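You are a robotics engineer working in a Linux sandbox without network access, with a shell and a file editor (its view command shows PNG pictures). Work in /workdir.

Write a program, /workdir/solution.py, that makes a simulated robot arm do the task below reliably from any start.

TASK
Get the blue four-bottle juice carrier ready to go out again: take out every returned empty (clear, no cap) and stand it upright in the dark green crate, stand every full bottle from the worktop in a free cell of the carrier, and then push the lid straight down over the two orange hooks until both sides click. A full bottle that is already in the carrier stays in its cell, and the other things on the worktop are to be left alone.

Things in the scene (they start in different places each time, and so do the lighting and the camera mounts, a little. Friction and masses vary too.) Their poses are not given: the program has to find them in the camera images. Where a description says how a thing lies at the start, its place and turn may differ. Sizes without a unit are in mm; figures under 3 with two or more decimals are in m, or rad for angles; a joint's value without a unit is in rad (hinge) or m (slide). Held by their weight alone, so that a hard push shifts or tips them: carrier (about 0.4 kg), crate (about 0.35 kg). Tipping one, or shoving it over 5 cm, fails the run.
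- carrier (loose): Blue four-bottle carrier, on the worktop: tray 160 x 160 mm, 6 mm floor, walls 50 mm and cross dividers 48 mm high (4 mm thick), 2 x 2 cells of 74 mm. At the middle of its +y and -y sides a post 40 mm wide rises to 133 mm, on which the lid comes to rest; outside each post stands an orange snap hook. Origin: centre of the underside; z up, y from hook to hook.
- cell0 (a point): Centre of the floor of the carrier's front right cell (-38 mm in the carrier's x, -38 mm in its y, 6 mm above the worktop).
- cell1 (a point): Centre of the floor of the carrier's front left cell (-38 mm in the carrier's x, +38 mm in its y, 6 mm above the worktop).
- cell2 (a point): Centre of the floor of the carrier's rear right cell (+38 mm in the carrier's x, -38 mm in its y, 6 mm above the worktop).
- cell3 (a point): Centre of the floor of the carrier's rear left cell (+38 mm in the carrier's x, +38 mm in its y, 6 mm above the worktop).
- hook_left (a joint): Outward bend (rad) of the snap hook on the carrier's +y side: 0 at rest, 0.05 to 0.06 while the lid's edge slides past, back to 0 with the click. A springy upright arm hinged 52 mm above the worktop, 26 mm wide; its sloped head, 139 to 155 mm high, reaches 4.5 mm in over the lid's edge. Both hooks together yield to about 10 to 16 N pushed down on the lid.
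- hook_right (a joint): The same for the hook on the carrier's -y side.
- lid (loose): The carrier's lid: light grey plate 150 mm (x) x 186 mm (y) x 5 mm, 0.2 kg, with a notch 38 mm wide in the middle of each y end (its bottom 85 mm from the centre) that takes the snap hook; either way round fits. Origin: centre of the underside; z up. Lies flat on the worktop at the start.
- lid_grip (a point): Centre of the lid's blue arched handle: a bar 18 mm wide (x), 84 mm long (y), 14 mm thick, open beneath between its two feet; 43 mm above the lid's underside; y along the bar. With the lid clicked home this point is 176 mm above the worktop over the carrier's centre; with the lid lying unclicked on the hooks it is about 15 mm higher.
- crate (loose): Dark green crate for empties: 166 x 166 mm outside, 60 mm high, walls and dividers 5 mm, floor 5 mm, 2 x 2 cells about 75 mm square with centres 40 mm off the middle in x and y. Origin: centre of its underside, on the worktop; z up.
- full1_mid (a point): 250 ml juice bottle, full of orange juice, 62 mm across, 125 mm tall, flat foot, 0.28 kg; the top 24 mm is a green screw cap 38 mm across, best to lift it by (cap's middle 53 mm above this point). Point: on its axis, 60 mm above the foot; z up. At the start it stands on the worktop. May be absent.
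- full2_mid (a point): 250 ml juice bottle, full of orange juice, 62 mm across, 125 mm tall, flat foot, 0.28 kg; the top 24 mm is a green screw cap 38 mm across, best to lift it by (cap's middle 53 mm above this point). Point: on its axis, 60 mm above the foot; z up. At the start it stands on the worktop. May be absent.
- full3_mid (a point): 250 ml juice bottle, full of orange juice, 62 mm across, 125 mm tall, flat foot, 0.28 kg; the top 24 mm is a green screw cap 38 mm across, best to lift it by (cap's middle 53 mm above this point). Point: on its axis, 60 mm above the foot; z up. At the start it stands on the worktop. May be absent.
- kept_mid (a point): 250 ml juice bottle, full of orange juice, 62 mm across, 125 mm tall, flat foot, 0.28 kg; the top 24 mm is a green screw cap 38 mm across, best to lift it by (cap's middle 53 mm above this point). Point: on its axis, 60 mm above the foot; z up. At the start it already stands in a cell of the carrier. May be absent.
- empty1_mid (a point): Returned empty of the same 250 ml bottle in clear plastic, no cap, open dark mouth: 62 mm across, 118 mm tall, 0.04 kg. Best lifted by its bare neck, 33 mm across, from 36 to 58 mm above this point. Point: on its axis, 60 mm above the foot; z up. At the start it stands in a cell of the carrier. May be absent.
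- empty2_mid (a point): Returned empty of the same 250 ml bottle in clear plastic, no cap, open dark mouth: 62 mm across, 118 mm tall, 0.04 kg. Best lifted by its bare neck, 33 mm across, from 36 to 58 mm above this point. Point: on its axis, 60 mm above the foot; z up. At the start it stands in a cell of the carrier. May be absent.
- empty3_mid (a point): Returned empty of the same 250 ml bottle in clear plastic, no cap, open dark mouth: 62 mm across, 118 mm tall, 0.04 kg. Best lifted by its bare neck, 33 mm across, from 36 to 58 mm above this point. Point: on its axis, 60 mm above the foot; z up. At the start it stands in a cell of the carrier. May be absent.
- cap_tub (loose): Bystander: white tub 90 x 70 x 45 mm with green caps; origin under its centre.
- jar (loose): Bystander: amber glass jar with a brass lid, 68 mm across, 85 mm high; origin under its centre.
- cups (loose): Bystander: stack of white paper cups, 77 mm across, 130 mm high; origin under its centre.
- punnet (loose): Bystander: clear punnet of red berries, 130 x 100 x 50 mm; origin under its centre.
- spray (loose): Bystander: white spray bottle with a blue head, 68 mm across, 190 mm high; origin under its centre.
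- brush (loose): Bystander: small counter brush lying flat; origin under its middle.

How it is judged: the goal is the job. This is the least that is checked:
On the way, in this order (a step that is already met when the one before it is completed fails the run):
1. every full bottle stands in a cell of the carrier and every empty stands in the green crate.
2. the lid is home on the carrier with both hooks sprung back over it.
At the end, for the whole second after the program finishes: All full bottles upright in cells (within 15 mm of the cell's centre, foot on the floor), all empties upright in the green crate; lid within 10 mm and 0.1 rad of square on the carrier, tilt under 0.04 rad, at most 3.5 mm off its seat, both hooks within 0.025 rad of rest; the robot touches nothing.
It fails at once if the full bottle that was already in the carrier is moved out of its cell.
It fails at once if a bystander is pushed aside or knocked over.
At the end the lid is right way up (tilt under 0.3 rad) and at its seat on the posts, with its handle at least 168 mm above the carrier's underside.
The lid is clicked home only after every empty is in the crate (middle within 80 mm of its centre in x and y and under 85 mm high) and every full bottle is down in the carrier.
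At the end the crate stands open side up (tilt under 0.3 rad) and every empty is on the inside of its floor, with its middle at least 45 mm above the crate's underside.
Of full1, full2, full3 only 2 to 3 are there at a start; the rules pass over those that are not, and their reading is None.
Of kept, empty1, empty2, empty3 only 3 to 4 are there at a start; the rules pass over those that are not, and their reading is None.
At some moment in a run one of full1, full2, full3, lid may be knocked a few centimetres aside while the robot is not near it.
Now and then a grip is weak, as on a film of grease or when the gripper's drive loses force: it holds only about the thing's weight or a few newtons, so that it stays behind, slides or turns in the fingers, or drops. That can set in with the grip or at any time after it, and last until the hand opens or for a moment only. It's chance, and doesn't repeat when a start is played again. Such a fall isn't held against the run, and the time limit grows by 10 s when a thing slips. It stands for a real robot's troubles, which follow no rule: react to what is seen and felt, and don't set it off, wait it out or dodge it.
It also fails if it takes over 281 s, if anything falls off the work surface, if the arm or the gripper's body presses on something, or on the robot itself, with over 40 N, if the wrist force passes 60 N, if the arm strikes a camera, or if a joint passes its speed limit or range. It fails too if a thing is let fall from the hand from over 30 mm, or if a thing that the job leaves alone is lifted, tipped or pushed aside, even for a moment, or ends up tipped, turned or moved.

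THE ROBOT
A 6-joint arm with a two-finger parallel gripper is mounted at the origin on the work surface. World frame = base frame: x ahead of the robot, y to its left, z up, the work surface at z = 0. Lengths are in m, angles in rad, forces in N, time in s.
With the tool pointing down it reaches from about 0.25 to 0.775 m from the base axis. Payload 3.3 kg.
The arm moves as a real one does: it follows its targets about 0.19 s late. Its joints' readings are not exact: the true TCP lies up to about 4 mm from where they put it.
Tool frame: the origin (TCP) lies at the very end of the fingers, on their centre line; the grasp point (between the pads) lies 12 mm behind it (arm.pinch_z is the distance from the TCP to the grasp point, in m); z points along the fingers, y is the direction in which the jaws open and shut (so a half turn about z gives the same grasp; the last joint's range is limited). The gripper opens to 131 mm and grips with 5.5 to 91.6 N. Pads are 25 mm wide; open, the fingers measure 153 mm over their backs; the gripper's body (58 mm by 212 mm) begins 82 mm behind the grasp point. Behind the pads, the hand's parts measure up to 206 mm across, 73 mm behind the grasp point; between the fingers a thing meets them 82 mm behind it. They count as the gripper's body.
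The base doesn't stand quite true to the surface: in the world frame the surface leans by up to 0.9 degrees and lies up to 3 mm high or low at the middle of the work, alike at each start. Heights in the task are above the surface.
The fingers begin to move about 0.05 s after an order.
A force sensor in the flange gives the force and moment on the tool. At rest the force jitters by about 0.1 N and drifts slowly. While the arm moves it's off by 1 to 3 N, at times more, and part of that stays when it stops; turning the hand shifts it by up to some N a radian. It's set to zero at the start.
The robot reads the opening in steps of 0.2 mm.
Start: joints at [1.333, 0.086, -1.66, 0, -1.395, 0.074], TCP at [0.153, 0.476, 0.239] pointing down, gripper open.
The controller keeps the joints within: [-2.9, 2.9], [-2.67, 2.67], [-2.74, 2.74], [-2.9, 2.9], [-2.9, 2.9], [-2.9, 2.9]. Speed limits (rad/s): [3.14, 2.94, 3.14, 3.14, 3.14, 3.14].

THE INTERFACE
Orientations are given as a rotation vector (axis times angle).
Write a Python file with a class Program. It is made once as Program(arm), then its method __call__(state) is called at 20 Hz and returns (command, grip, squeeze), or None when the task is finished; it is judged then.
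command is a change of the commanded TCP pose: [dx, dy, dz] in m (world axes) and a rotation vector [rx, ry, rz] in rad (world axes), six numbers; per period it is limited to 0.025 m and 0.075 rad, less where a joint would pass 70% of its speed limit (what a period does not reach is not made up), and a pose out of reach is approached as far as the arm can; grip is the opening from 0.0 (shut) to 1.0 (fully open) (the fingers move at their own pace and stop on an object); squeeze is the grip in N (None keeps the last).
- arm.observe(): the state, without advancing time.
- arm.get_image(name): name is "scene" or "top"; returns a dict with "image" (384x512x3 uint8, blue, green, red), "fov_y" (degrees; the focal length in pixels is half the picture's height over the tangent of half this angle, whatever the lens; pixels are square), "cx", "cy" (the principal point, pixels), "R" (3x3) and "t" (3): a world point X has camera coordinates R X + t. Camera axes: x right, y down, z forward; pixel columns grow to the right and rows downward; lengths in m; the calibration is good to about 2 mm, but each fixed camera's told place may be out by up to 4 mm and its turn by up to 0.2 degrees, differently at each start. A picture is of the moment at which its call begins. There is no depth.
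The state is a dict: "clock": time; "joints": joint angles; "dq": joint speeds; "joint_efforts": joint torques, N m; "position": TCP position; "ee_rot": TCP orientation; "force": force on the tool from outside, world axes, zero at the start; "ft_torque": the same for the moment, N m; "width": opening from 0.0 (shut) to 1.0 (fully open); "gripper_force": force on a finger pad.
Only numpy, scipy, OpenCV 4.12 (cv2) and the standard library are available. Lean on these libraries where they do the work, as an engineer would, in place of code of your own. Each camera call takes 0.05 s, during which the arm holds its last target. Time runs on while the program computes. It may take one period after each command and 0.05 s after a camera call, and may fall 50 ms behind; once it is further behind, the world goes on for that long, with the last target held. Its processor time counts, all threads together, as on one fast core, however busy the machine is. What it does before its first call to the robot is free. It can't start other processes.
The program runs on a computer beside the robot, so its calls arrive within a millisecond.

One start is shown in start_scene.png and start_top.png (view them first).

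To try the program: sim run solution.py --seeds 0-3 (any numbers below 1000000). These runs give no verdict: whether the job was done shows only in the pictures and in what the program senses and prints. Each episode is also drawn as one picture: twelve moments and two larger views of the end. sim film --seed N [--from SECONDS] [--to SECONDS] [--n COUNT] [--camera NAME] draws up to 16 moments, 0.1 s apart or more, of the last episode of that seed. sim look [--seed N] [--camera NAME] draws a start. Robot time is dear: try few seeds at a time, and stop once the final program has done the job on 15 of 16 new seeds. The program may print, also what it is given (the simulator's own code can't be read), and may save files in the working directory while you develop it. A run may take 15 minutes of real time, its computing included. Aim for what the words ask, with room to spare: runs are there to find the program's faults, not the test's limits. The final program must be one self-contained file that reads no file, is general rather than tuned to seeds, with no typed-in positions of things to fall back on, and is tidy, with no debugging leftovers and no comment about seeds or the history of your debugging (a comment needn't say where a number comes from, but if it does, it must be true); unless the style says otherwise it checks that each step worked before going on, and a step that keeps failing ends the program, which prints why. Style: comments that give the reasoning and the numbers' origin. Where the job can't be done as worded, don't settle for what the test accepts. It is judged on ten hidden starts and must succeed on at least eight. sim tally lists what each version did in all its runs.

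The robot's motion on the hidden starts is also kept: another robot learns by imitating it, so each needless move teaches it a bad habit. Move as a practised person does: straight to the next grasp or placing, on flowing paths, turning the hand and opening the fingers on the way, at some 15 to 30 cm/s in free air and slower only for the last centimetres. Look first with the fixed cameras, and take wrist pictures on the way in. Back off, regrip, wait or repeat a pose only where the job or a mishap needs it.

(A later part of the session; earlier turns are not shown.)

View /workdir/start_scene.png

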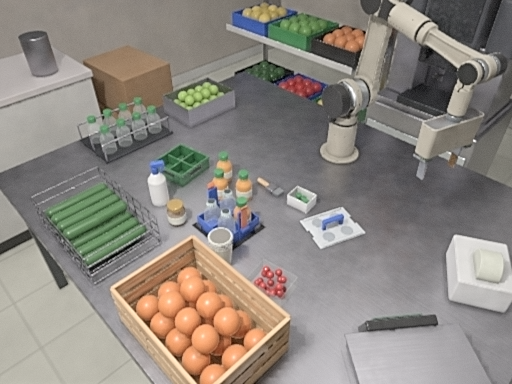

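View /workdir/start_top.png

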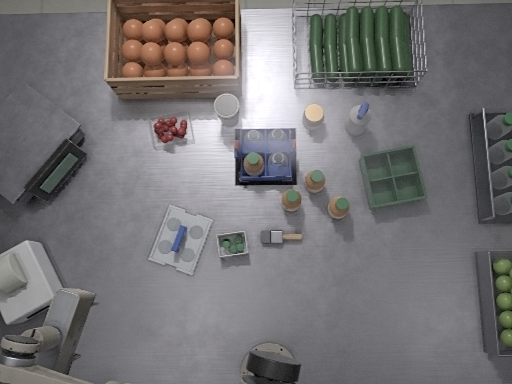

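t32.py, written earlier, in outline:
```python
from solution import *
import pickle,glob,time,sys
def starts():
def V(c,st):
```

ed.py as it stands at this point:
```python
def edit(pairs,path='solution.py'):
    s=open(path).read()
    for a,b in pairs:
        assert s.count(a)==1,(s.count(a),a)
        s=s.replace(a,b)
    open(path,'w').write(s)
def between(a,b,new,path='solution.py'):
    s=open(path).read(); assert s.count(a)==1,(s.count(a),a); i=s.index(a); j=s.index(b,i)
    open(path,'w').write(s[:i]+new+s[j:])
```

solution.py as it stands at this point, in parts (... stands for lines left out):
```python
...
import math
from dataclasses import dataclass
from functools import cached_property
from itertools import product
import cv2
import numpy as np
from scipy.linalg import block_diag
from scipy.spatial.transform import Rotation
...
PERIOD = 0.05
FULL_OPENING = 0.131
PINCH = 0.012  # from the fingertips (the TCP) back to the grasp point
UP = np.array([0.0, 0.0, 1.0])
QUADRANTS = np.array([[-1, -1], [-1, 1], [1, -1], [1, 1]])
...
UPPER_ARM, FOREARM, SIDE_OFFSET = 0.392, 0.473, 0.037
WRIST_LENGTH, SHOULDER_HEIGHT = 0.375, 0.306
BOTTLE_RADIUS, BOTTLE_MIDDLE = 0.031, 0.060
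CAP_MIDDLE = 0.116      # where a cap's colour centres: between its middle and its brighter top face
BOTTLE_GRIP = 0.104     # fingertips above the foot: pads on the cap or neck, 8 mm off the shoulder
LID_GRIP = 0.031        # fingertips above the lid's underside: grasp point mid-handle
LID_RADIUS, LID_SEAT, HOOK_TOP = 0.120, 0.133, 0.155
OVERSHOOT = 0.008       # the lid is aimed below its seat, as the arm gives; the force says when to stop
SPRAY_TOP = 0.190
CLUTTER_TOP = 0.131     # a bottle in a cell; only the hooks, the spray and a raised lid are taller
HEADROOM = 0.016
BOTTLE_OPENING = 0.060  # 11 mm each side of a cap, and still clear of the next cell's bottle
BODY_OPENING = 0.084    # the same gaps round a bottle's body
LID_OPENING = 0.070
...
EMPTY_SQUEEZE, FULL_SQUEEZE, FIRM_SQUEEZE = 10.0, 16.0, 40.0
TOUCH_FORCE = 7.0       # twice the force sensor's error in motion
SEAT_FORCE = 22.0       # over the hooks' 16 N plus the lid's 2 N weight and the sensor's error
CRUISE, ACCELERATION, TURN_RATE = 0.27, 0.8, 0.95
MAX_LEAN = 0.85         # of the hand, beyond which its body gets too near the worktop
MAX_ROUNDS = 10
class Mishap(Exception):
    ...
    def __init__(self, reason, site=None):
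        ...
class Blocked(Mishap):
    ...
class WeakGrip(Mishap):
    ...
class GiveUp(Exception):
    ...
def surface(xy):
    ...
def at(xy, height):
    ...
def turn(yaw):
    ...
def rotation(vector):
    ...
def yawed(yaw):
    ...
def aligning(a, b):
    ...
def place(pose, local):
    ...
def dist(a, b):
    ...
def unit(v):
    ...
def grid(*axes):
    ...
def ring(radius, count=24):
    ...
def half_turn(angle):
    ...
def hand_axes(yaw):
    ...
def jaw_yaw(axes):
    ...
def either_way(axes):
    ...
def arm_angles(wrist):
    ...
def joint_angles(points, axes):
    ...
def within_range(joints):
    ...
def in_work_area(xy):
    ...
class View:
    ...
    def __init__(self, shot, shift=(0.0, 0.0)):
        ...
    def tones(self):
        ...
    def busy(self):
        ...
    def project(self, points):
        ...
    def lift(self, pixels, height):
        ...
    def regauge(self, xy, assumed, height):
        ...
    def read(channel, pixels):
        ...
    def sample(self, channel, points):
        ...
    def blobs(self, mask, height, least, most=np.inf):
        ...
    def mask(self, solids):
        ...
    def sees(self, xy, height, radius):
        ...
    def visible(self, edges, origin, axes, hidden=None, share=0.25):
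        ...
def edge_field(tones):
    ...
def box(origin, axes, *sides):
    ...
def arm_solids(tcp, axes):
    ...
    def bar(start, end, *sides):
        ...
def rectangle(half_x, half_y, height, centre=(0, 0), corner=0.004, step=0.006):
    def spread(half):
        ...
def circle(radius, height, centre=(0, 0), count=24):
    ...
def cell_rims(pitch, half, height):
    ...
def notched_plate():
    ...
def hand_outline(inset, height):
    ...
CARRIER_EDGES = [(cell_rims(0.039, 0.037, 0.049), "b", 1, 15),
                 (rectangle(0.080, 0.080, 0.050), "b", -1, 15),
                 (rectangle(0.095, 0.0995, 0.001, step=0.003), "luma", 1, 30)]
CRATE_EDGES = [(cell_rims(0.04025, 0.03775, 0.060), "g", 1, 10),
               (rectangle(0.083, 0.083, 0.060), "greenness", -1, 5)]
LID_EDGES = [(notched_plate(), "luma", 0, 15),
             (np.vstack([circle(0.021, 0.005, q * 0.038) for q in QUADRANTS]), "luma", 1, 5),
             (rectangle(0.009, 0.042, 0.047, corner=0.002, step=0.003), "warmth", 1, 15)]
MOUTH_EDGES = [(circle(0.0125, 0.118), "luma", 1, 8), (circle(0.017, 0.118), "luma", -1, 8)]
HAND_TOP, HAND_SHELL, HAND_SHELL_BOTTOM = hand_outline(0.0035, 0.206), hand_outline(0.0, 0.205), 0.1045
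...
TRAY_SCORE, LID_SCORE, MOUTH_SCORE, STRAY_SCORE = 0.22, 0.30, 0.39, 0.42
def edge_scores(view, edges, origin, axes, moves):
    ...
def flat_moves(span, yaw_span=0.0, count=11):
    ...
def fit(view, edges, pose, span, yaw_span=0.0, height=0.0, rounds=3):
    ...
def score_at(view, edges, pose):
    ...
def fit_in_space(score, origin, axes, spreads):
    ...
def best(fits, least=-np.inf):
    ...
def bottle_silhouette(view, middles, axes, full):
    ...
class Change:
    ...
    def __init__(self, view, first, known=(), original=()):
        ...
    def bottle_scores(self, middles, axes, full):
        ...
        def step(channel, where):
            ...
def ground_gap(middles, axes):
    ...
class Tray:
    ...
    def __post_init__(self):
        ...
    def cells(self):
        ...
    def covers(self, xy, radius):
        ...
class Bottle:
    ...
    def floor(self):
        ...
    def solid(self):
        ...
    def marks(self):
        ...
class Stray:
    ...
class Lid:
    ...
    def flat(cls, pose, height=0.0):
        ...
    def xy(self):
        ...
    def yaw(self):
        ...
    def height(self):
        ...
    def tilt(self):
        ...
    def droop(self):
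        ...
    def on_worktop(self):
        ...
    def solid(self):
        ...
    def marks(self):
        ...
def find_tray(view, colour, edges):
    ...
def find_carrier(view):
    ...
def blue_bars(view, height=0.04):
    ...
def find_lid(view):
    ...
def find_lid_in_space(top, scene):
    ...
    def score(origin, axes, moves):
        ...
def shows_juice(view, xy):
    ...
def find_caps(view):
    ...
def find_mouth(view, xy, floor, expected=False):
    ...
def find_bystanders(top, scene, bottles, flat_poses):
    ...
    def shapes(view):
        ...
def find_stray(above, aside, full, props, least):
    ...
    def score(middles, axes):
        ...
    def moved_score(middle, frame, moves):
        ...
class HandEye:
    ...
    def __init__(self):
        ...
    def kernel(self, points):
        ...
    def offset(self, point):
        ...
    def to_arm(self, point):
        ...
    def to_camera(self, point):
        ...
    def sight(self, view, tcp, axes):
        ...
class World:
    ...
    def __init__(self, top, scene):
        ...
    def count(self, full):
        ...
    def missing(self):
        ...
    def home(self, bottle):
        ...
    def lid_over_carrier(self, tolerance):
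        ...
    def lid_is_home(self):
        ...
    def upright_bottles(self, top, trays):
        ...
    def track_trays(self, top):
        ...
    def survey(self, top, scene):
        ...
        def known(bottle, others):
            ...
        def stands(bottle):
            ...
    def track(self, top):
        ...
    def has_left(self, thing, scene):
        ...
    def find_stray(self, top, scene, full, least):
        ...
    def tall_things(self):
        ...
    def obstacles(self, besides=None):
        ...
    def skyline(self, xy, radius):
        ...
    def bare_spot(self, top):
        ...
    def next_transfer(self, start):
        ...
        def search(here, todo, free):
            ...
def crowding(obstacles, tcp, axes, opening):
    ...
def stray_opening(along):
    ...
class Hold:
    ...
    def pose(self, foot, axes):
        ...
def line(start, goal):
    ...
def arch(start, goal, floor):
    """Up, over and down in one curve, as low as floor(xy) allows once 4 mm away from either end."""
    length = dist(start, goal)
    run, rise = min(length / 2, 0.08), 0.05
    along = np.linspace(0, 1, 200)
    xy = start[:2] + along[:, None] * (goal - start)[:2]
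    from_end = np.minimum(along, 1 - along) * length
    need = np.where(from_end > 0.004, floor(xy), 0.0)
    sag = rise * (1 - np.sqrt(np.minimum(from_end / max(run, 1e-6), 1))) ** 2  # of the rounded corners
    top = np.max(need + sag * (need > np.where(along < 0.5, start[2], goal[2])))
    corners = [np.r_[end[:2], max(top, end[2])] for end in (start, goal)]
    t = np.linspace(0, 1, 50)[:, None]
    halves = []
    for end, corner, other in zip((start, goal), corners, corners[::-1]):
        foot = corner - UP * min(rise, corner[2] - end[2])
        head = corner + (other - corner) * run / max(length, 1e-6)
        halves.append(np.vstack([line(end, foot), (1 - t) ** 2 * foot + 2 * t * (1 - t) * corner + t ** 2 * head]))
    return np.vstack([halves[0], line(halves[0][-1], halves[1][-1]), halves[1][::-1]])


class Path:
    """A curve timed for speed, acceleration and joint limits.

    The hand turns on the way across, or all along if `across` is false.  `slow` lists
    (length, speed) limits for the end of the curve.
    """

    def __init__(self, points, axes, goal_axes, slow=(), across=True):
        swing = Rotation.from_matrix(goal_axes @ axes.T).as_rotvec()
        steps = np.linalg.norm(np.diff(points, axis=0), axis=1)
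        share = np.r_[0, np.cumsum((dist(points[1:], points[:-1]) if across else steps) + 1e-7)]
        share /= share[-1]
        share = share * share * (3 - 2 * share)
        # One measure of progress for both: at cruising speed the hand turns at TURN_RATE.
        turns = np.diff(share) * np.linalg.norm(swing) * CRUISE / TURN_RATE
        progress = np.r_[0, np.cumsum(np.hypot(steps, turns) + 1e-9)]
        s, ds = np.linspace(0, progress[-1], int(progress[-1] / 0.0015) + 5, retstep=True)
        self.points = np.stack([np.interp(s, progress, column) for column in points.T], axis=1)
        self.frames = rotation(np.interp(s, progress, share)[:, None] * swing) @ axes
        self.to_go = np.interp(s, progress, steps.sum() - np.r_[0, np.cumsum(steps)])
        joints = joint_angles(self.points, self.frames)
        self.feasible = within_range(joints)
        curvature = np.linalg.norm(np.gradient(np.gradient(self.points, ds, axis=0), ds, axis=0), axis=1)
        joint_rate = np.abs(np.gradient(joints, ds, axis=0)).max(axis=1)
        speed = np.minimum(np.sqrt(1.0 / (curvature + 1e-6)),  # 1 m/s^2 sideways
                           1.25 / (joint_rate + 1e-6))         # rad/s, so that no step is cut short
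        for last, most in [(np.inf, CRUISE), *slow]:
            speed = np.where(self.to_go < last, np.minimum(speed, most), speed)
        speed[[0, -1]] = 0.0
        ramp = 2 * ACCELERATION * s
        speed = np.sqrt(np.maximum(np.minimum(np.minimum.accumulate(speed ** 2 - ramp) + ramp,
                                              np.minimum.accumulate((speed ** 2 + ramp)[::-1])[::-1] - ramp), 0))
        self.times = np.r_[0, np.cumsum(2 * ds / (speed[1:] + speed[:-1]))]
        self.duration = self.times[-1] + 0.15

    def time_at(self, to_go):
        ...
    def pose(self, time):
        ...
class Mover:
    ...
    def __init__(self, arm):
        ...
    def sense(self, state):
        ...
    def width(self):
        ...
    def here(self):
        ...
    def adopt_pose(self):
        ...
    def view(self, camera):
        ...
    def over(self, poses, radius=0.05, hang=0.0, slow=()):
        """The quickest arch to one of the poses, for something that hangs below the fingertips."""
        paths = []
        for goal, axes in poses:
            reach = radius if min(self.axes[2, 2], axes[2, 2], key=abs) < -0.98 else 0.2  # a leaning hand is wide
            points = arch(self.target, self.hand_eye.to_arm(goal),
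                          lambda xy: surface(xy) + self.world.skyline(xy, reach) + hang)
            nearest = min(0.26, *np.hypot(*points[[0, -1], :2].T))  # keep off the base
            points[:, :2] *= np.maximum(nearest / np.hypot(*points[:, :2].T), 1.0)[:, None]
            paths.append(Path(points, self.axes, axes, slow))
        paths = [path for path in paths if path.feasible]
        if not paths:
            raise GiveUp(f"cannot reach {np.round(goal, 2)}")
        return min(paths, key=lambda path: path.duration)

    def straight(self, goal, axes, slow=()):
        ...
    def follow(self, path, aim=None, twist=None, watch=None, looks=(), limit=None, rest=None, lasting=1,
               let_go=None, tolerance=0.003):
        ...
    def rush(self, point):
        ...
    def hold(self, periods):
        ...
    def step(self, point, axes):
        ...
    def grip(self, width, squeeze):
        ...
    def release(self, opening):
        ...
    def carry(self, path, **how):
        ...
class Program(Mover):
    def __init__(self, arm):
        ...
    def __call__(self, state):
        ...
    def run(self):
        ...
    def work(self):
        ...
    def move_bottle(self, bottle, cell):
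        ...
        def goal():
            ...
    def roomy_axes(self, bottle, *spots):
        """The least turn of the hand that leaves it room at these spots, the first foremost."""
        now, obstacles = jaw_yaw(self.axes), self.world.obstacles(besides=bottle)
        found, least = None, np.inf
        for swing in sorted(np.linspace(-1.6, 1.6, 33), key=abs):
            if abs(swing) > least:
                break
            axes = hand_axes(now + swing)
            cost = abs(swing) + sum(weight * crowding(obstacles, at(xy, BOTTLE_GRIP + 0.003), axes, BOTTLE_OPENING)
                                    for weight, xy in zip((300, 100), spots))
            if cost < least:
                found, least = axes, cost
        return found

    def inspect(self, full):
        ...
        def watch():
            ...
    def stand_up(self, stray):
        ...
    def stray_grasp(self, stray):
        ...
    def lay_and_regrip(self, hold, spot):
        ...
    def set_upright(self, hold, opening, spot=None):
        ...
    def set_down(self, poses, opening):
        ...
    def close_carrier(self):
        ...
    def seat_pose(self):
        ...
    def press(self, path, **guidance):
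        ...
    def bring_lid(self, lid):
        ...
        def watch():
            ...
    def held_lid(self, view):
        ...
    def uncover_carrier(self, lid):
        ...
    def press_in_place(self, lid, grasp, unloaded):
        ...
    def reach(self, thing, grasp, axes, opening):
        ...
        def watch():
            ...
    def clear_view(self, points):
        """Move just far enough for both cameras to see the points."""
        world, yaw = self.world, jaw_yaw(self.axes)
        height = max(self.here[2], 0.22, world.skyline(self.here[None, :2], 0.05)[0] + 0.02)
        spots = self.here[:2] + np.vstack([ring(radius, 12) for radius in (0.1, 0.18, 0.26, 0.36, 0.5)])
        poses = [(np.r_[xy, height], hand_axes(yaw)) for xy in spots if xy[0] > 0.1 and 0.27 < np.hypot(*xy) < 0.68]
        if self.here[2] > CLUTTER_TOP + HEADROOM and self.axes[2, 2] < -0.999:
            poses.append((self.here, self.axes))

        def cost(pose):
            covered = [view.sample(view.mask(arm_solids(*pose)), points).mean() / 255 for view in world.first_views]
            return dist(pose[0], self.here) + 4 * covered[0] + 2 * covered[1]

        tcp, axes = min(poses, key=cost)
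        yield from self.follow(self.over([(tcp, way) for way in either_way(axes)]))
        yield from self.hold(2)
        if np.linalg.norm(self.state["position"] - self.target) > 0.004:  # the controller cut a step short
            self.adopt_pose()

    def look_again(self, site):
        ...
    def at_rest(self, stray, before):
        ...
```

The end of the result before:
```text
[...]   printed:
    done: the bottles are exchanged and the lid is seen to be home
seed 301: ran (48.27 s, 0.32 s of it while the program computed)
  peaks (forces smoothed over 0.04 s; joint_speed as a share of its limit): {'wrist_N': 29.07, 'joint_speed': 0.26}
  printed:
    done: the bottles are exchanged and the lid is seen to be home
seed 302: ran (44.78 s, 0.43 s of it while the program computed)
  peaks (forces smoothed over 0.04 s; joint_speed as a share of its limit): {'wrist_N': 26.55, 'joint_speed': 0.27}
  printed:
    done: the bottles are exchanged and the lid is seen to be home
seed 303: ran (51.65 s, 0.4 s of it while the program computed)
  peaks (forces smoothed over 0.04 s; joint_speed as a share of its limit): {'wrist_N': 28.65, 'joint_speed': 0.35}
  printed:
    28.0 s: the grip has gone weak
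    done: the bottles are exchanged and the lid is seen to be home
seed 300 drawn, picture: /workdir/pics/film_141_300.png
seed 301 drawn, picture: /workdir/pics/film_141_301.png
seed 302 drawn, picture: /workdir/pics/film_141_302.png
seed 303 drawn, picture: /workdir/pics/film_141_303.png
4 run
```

```bash
cd /workdir && cat > ends.py <<'EOF'
import cv2,numpy as np,sys,glob,os
rows=[]
for s in sys.argv[1:]:
    im=cv2.imread(max(glob.glob('pics/film_*_%s.png'%s),key=os.path.getmtime))
    z=lambda a,k:cv2.resize(a,None,fx=k,fy=k,interpolation=2)
    r=np.hstack([z(im[70:190,75:235],3.75),z(im[775:1000,90:510],2),z(im[815:1040,760:1050],2)]); cv2.putText(r,s,(5,30),0,1,(0,255,255),2); rows.append(r)
cv2.imwrite('g.png',np.vstack(rows))
EOF
python3 ends.py 300 301 302 303
```

View /workdir/g.png

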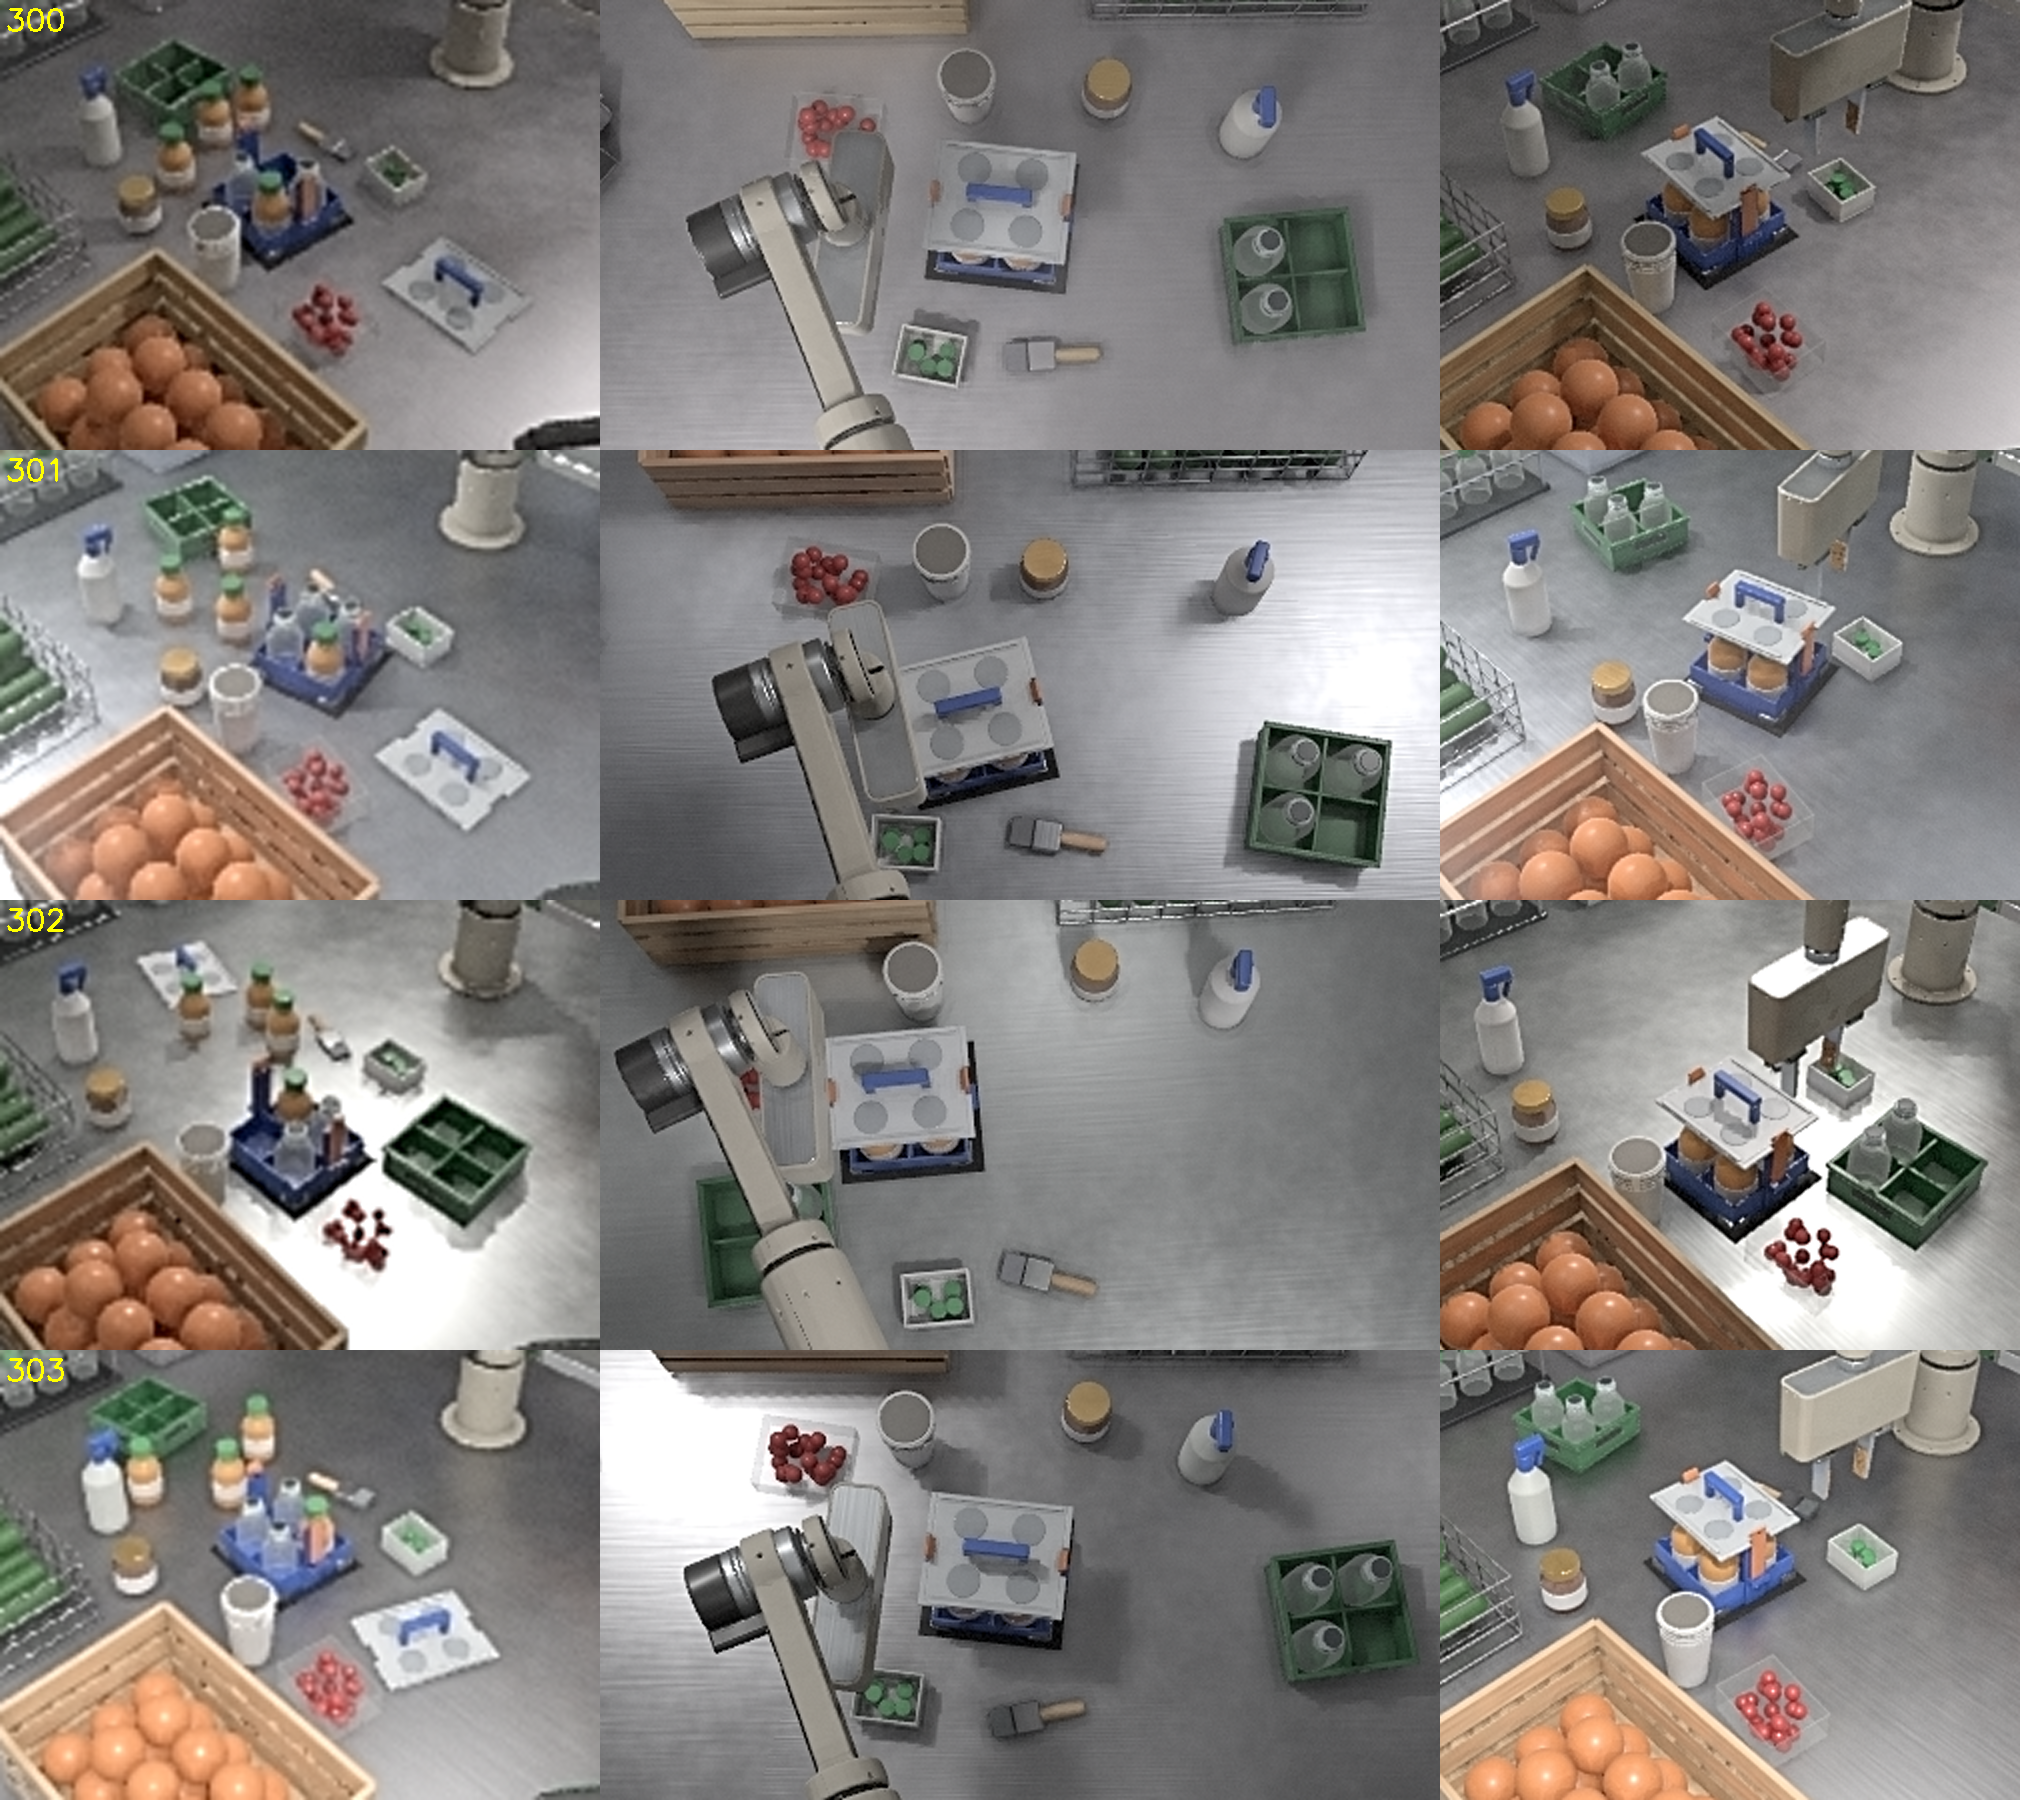

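```bash
cd /workdir && sim run solution.py --seeds 304-307 | grep -v -e drawn -e printed: | sed 's/peaks (forces.*limit): //'; python3 ends.py 304 305 306 307
```

View /workdir/g.png

```text
seed 304: ran (53.87 s, 0.47 s of it while the program computed)
  {'wrist_N': 26.9, 'joint_speed': 0.26}
    done: the bottles are exchanged and the lid is seen to be home
seed 305: ran (41.21 s, 0.26 s of it while the program computed)
  {'wrist_N': 29.82, 'joint_speed': 0.28}
    done: the bottles are exchanged and the lid is seen to be home
seed 306: ran (24.04 s, 0.24 s of it while the program computed)
  {'wrist_N': 5.94, 'joint_speed': 0.35}
    22.7 s: it slipped out of the fingers
    giving up: cannot reach [ 0.53 -0.39  0.23]
seed 307: ran (45.16 s, 0.41 s of it while the program computed)
  {'wrist_N': 30.66, 'joint_speed': 0.36}
    done: the bottles are exchanged and the lid is seen to be home
4 run
```

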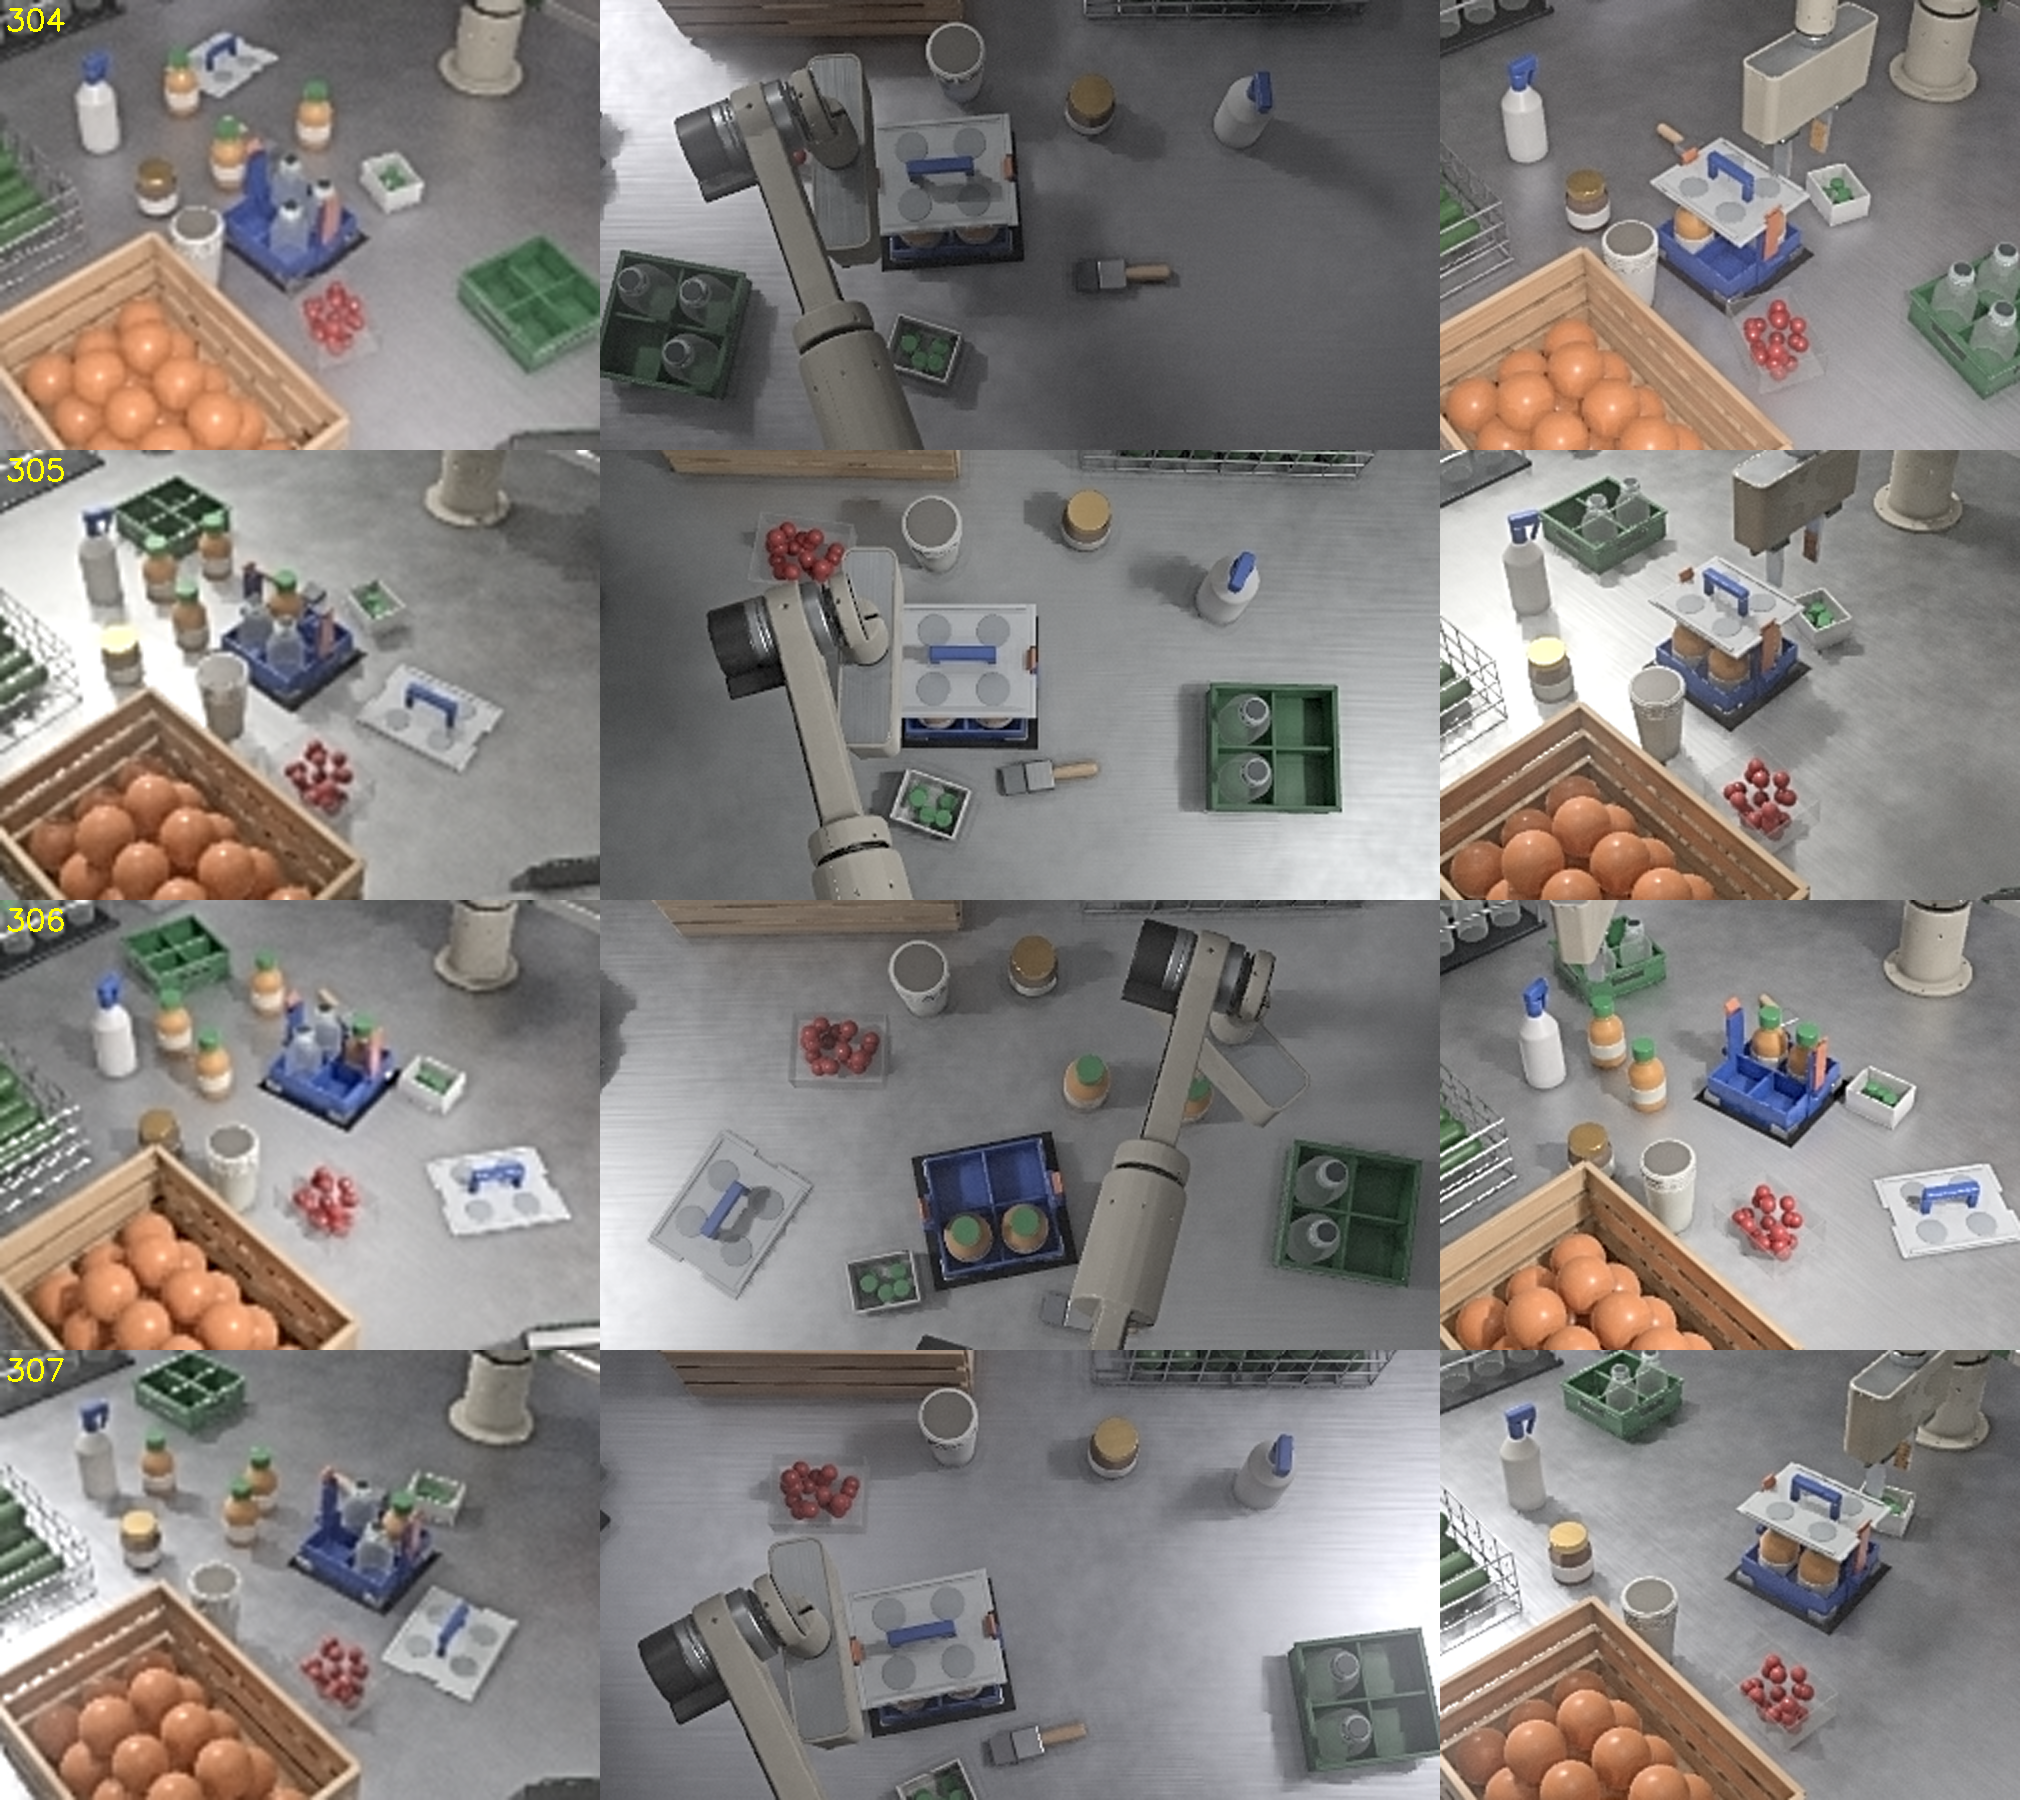

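```bash
cd /workdir && cat > t37.py <<'EOF'
from t32 import *
import solution as S, copy, os, io, contextlib
if not os.path.exists('worlds.pkl'):
    W=[]
    for n,a,b,st in starts(): W.append((n,World(V(a,st),V(b,st)),st))
    pickle.dump(W,open('worlds.pkl','wb'))
W=pickle.load(open('worlds.pkl','rb'))
World.track=World.track_trays=lambda *a:None; World.has_left=lambda *a:False
class P(Program):
    def view(s,c):
        v=copy.copy(s.world.first_views[c=='scene']); v.tcp,v.axes=s.target,s.axes; v.hidden=np.full_like(v.hidden,255); return v
    def grip(s,w,q):
        s.held_width=None; s.since=0; s.grips+=1; yield from s.hold(5)
    def release(s,o):
        s.since=None; yield from s.hold(3); return None
    def step(s,p,a):
        s.turned+=np.linalg.norm(Rotation.from_matrix(a@s.axes.T).as_rotvec())
        s.target,s.axes=p,a; yield 0
        if s.since is not None:
            s.since+=1
            if (s.grips,s.since)==s.slip: s.since=None; s.lost=True; raise Mishap('slip')
    def move_bottle(s,b,c):
        s.b=b; yield from super().move_bottle(b,c)
    def close_carrier(s):
        s.b=s.world.lid; yield from super().close_carrier()
    def look_again(s,site):
        World.survey=lambda *a:None
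        if s.lost:
            s.lost=False
            if isinstance(s.b,Lid): s.world.lid=s.b
            else: s.world.bottles.append(s.b)
        return (yield from super().look_again(site))
    def over(s,*a,**k):
        try: return super().over(*a,**k)
        except GiveUp:
            print(' from',s.target,joint_angles(s.target[None],s.axes[None]),[joint_angles(p[None],x[None]) for p,x in a[0]],sys._getframe(1).f_code.co_name); raise
def go(k):
    n,w0,st=W[k]; rng=np.random.default_rng(k); out=[]
    for rep in range(int(sys.argv[1])):
        w=copy.deepcopy(w0); p=P(None); p.world=w; p.since=None; p.grips=0; p.lost=False; p.turned=0; p.hand_eye.places=np.zeros((5,2)); p.hand_eye.weights=np.zeros((5,2))
        p.slip=(rng.integers(1,7),rng.integers(12,45)) if rep else None
        p.sense(st); p.adopt_pose(); T=0; buf=io.StringIO()
        try:
            with contextlib.redirect_stdout(buf):
                for _ in p.work():
                    T+=.05; p.sense(dict(st,position=p.target,clock=T,force=np.zeros(3)))
        except GiveUp as e: print(n,p.slip,e,buf.getvalue())
        if not rep: out=(T,p.turned)
    return out
from multiprocessing import Pool
R=np.array(Pool(4).map(go,range(len(W)))); print(R.mean(0),R.max(0)); print(np.sort(R[:,1]).round(1))
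EOF
time OMP_NUM_THREADS=1 OPENBLAS_NUM_THREADS=1 python3 t37.py 4
```

```text
edfebf56 None cannot reach [ 0.55 -0.32  0.11]  from [0.589 0.13  0.11 ] [[ 0.278  0.433  1.52   0.     1.188 -1.981]] [array([[-0.467,  0.504,  1.425,  0.   ,  1.212, -2.726]]), array([[-0.467,  0.504,  1.425,  0.   ,  1.212,  0.415]])] move_bottle

edfebf56 (np.int64(2), np.int64(28)) cannot reach [ 0.55 -0.32  0.11] 10.2 s: slip
 from [0.589 0.13  0.11 ] [[ 0.278  0.433  1.52   0.     1.188 -1.981]] [array([[-0.467,  0.504,  1.425,  0.   ,  1.212, -2.726]]), array([[-0.467,  0.504,  1.425,  0.   ,  1.212,  0.415]])] move_bottle

edfebf56 (np.int64(2), np.int64(20)) cannot reach [ 0.55 -0.32  0.11] 9.8 s: slip
 from [0.589 0.13  0.11 ] [[ 0.278  0.433  1.52   0.     1.188 -1.981]] [array([[-0.467,  0.504,  1.425,  0.   ,  1.212, -2.726]]), array([[-0.467,  0.504,  1.425,  0.   ,  1.212,  0.415]])] move_bottle

edfebf56 (np.int64(3), np.int64(35)) cannot reach [ 0.55 -0.32  0.11] 15.6 s: slip
 from [0.589 0.13  0.11 ] [[ 0.278  0.433  1.52   0.     1.188 -1.981]] [array([[-0.467,  0.504,  1.425,  0.   ,  1.212, -2.726]]), array([[-0.467,  0.504,  1.425,  0.   ,  1.212,  0.415]])] move_bottle

[40.532  2.152] [51.95  5.32]
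[0.1 0.2 0.2 0.3 0.3 0.3 0.4 0.5 0.6 0.7 0.7 0.7 0.8 1.  1.  1.  1.1 1.1 1.1 1.2 1.3 1.3 1.3 1.3 1.4 1.5 1.5 1.6 1.6 1.7 2.  2.  2.  2.1 2.2 2.3 2.3 2.4 2.7 2.8 2.8 2.8 2.9 2.9 3.1 3.1 3.1 3.2 3.2
 3.3 3.3 3.4 3.5 3.5 3.5 3.6 3.7 3.8 3.8 3.9 3.9 4.1 4.6 4.8 5.3]

real	1m5.381s
user	2m25.709s
sys	0m10.928s
```

```bash
cd /workdir && cat > e104.py <<'EOF'
from ed import *
edit([
("""    The hand turns on the way across, or all along if `across` is false.  `slow` lists
    (length, speed) limits for the end of the curve.
""","""    The hand turns on the way across, or all along if `across` is false; the last joint's range
    can call for the `long_way` round.  `slow` lists (length, speed) limits for the end of the curve.
"""),
("""slow=(), across=True):
        swing = Rotation.from_matrix(goal_axes @ axes.T).as_rotvec()
""","""slow=(), across=True, long_way=False):
        swing = Rotation.from_matrix(goal_axes @ axes.T).as_rotvec()
        if long_way:
            swing -= 2 * np.pi * unit(swing + 1e-12 * UP)
"""),
("""        paths = []
        for goal, axes in poses:
""","""        curves = []
        for goal, axes in poses:
"""),
("""            paths.append(Path(points, self.axes, axes, slow))
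        paths = [path for path in paths if path.feasible]
        if not paths:
            raise GiveUp(f"cannot reach {np.round(goal, 2)}")
        return min(paths, key=lambda path: path.duration)
""","""            curves.append((points, axes))
        for long_way in (False, True):
            paths = [Path(points, self.axes, axes, slow, long_way=long_way) for points, axes in curves]
            if paths := [path for path in paths if path.feasible]:
                return min(paths, key=lambda path: path.duration)
        raise GiveUp(f"cannot reach {np.round(goal, 2)}")

    def overwind(self, xy, swing=0.0):
        \"\"\"How much more than `swing` the hand must turn on its way to xy to keep the last joint in range.\"\"\"
        now = joint_angles(self.target[None], hand_axes(jaw_yaw(self.axes))[None])[0]
        last = now[5] + arm_angles(at(xy, WRIST_LENGTH))[0] - now[0] - swing  # it undoes the base's turn
        return last - np.clip(last, -2.6, 2.6)
"""),
("""that leaves it room at these spots, the first foremost.""","""that leaves it and its last joint room at these spots, the first foremost."""),
("""        found, least = None, np.inf
        for swing in sorted(np.linspace(-1.6, 1.6, 33), key=abs):
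            if abs(swing) > least:
                break
""","""        found, least = None, np.inf
        for swing in sorted(np.linspace(-3.1, 3.1, 63), key=abs):
            if abs(swing) > least:
                break
            if any(self.overwind(xy, swing) for xy in spots):
                continue
"""),
("""        poses = [(np.r_[xy, height], hand_axes(yaw)) for xy in spots if xy[0] > 0.1 and 0.27 < np.hypot(*xy) < 0.68]
""","""        poses = [(np.r_[xy, height], hand_axes(yaw + self.overwind(xy)))
                 for xy in spots if xy[0] > 0.1 and 0.27 < np.hypot(*xy) < 0.68]
"""),
])
EOF
python3 e104.py; awk 'length>120{print FNR": "$0}' solution.py; time OMP_NUM_THREADS=1 OPENBLAS_NUM_THREADS=1 python3 t37.py 10
```

```text
[40.798  2.175] [51.95   4.785]
[0.1 0.2 0.2 0.3 0.3 0.3 0.4 0.5 0.6 0.7 0.7 0.7 0.8 1.  1.  1.  1.1 1.1 1.1 1.3 1.3 1.3 1.3 1.4 1.5 1.5 1.6 1.6 1.7 2.  2.  2.  2.1 2.2 2.3 2.3 2.4 2.7 2.8 2.8 2.8 2.9 2.9 3.1 3.1 3.1 3.2 3.2 3.3
 3.3 3.3 3.4 3.5 3.5 3.6 3.7 3.8 3.8 3.9 3.9 3.9 4.1 4.4 4.6 4.8]

real	1m45.969s
user	5m43.404s
sys	0m2.962s
```

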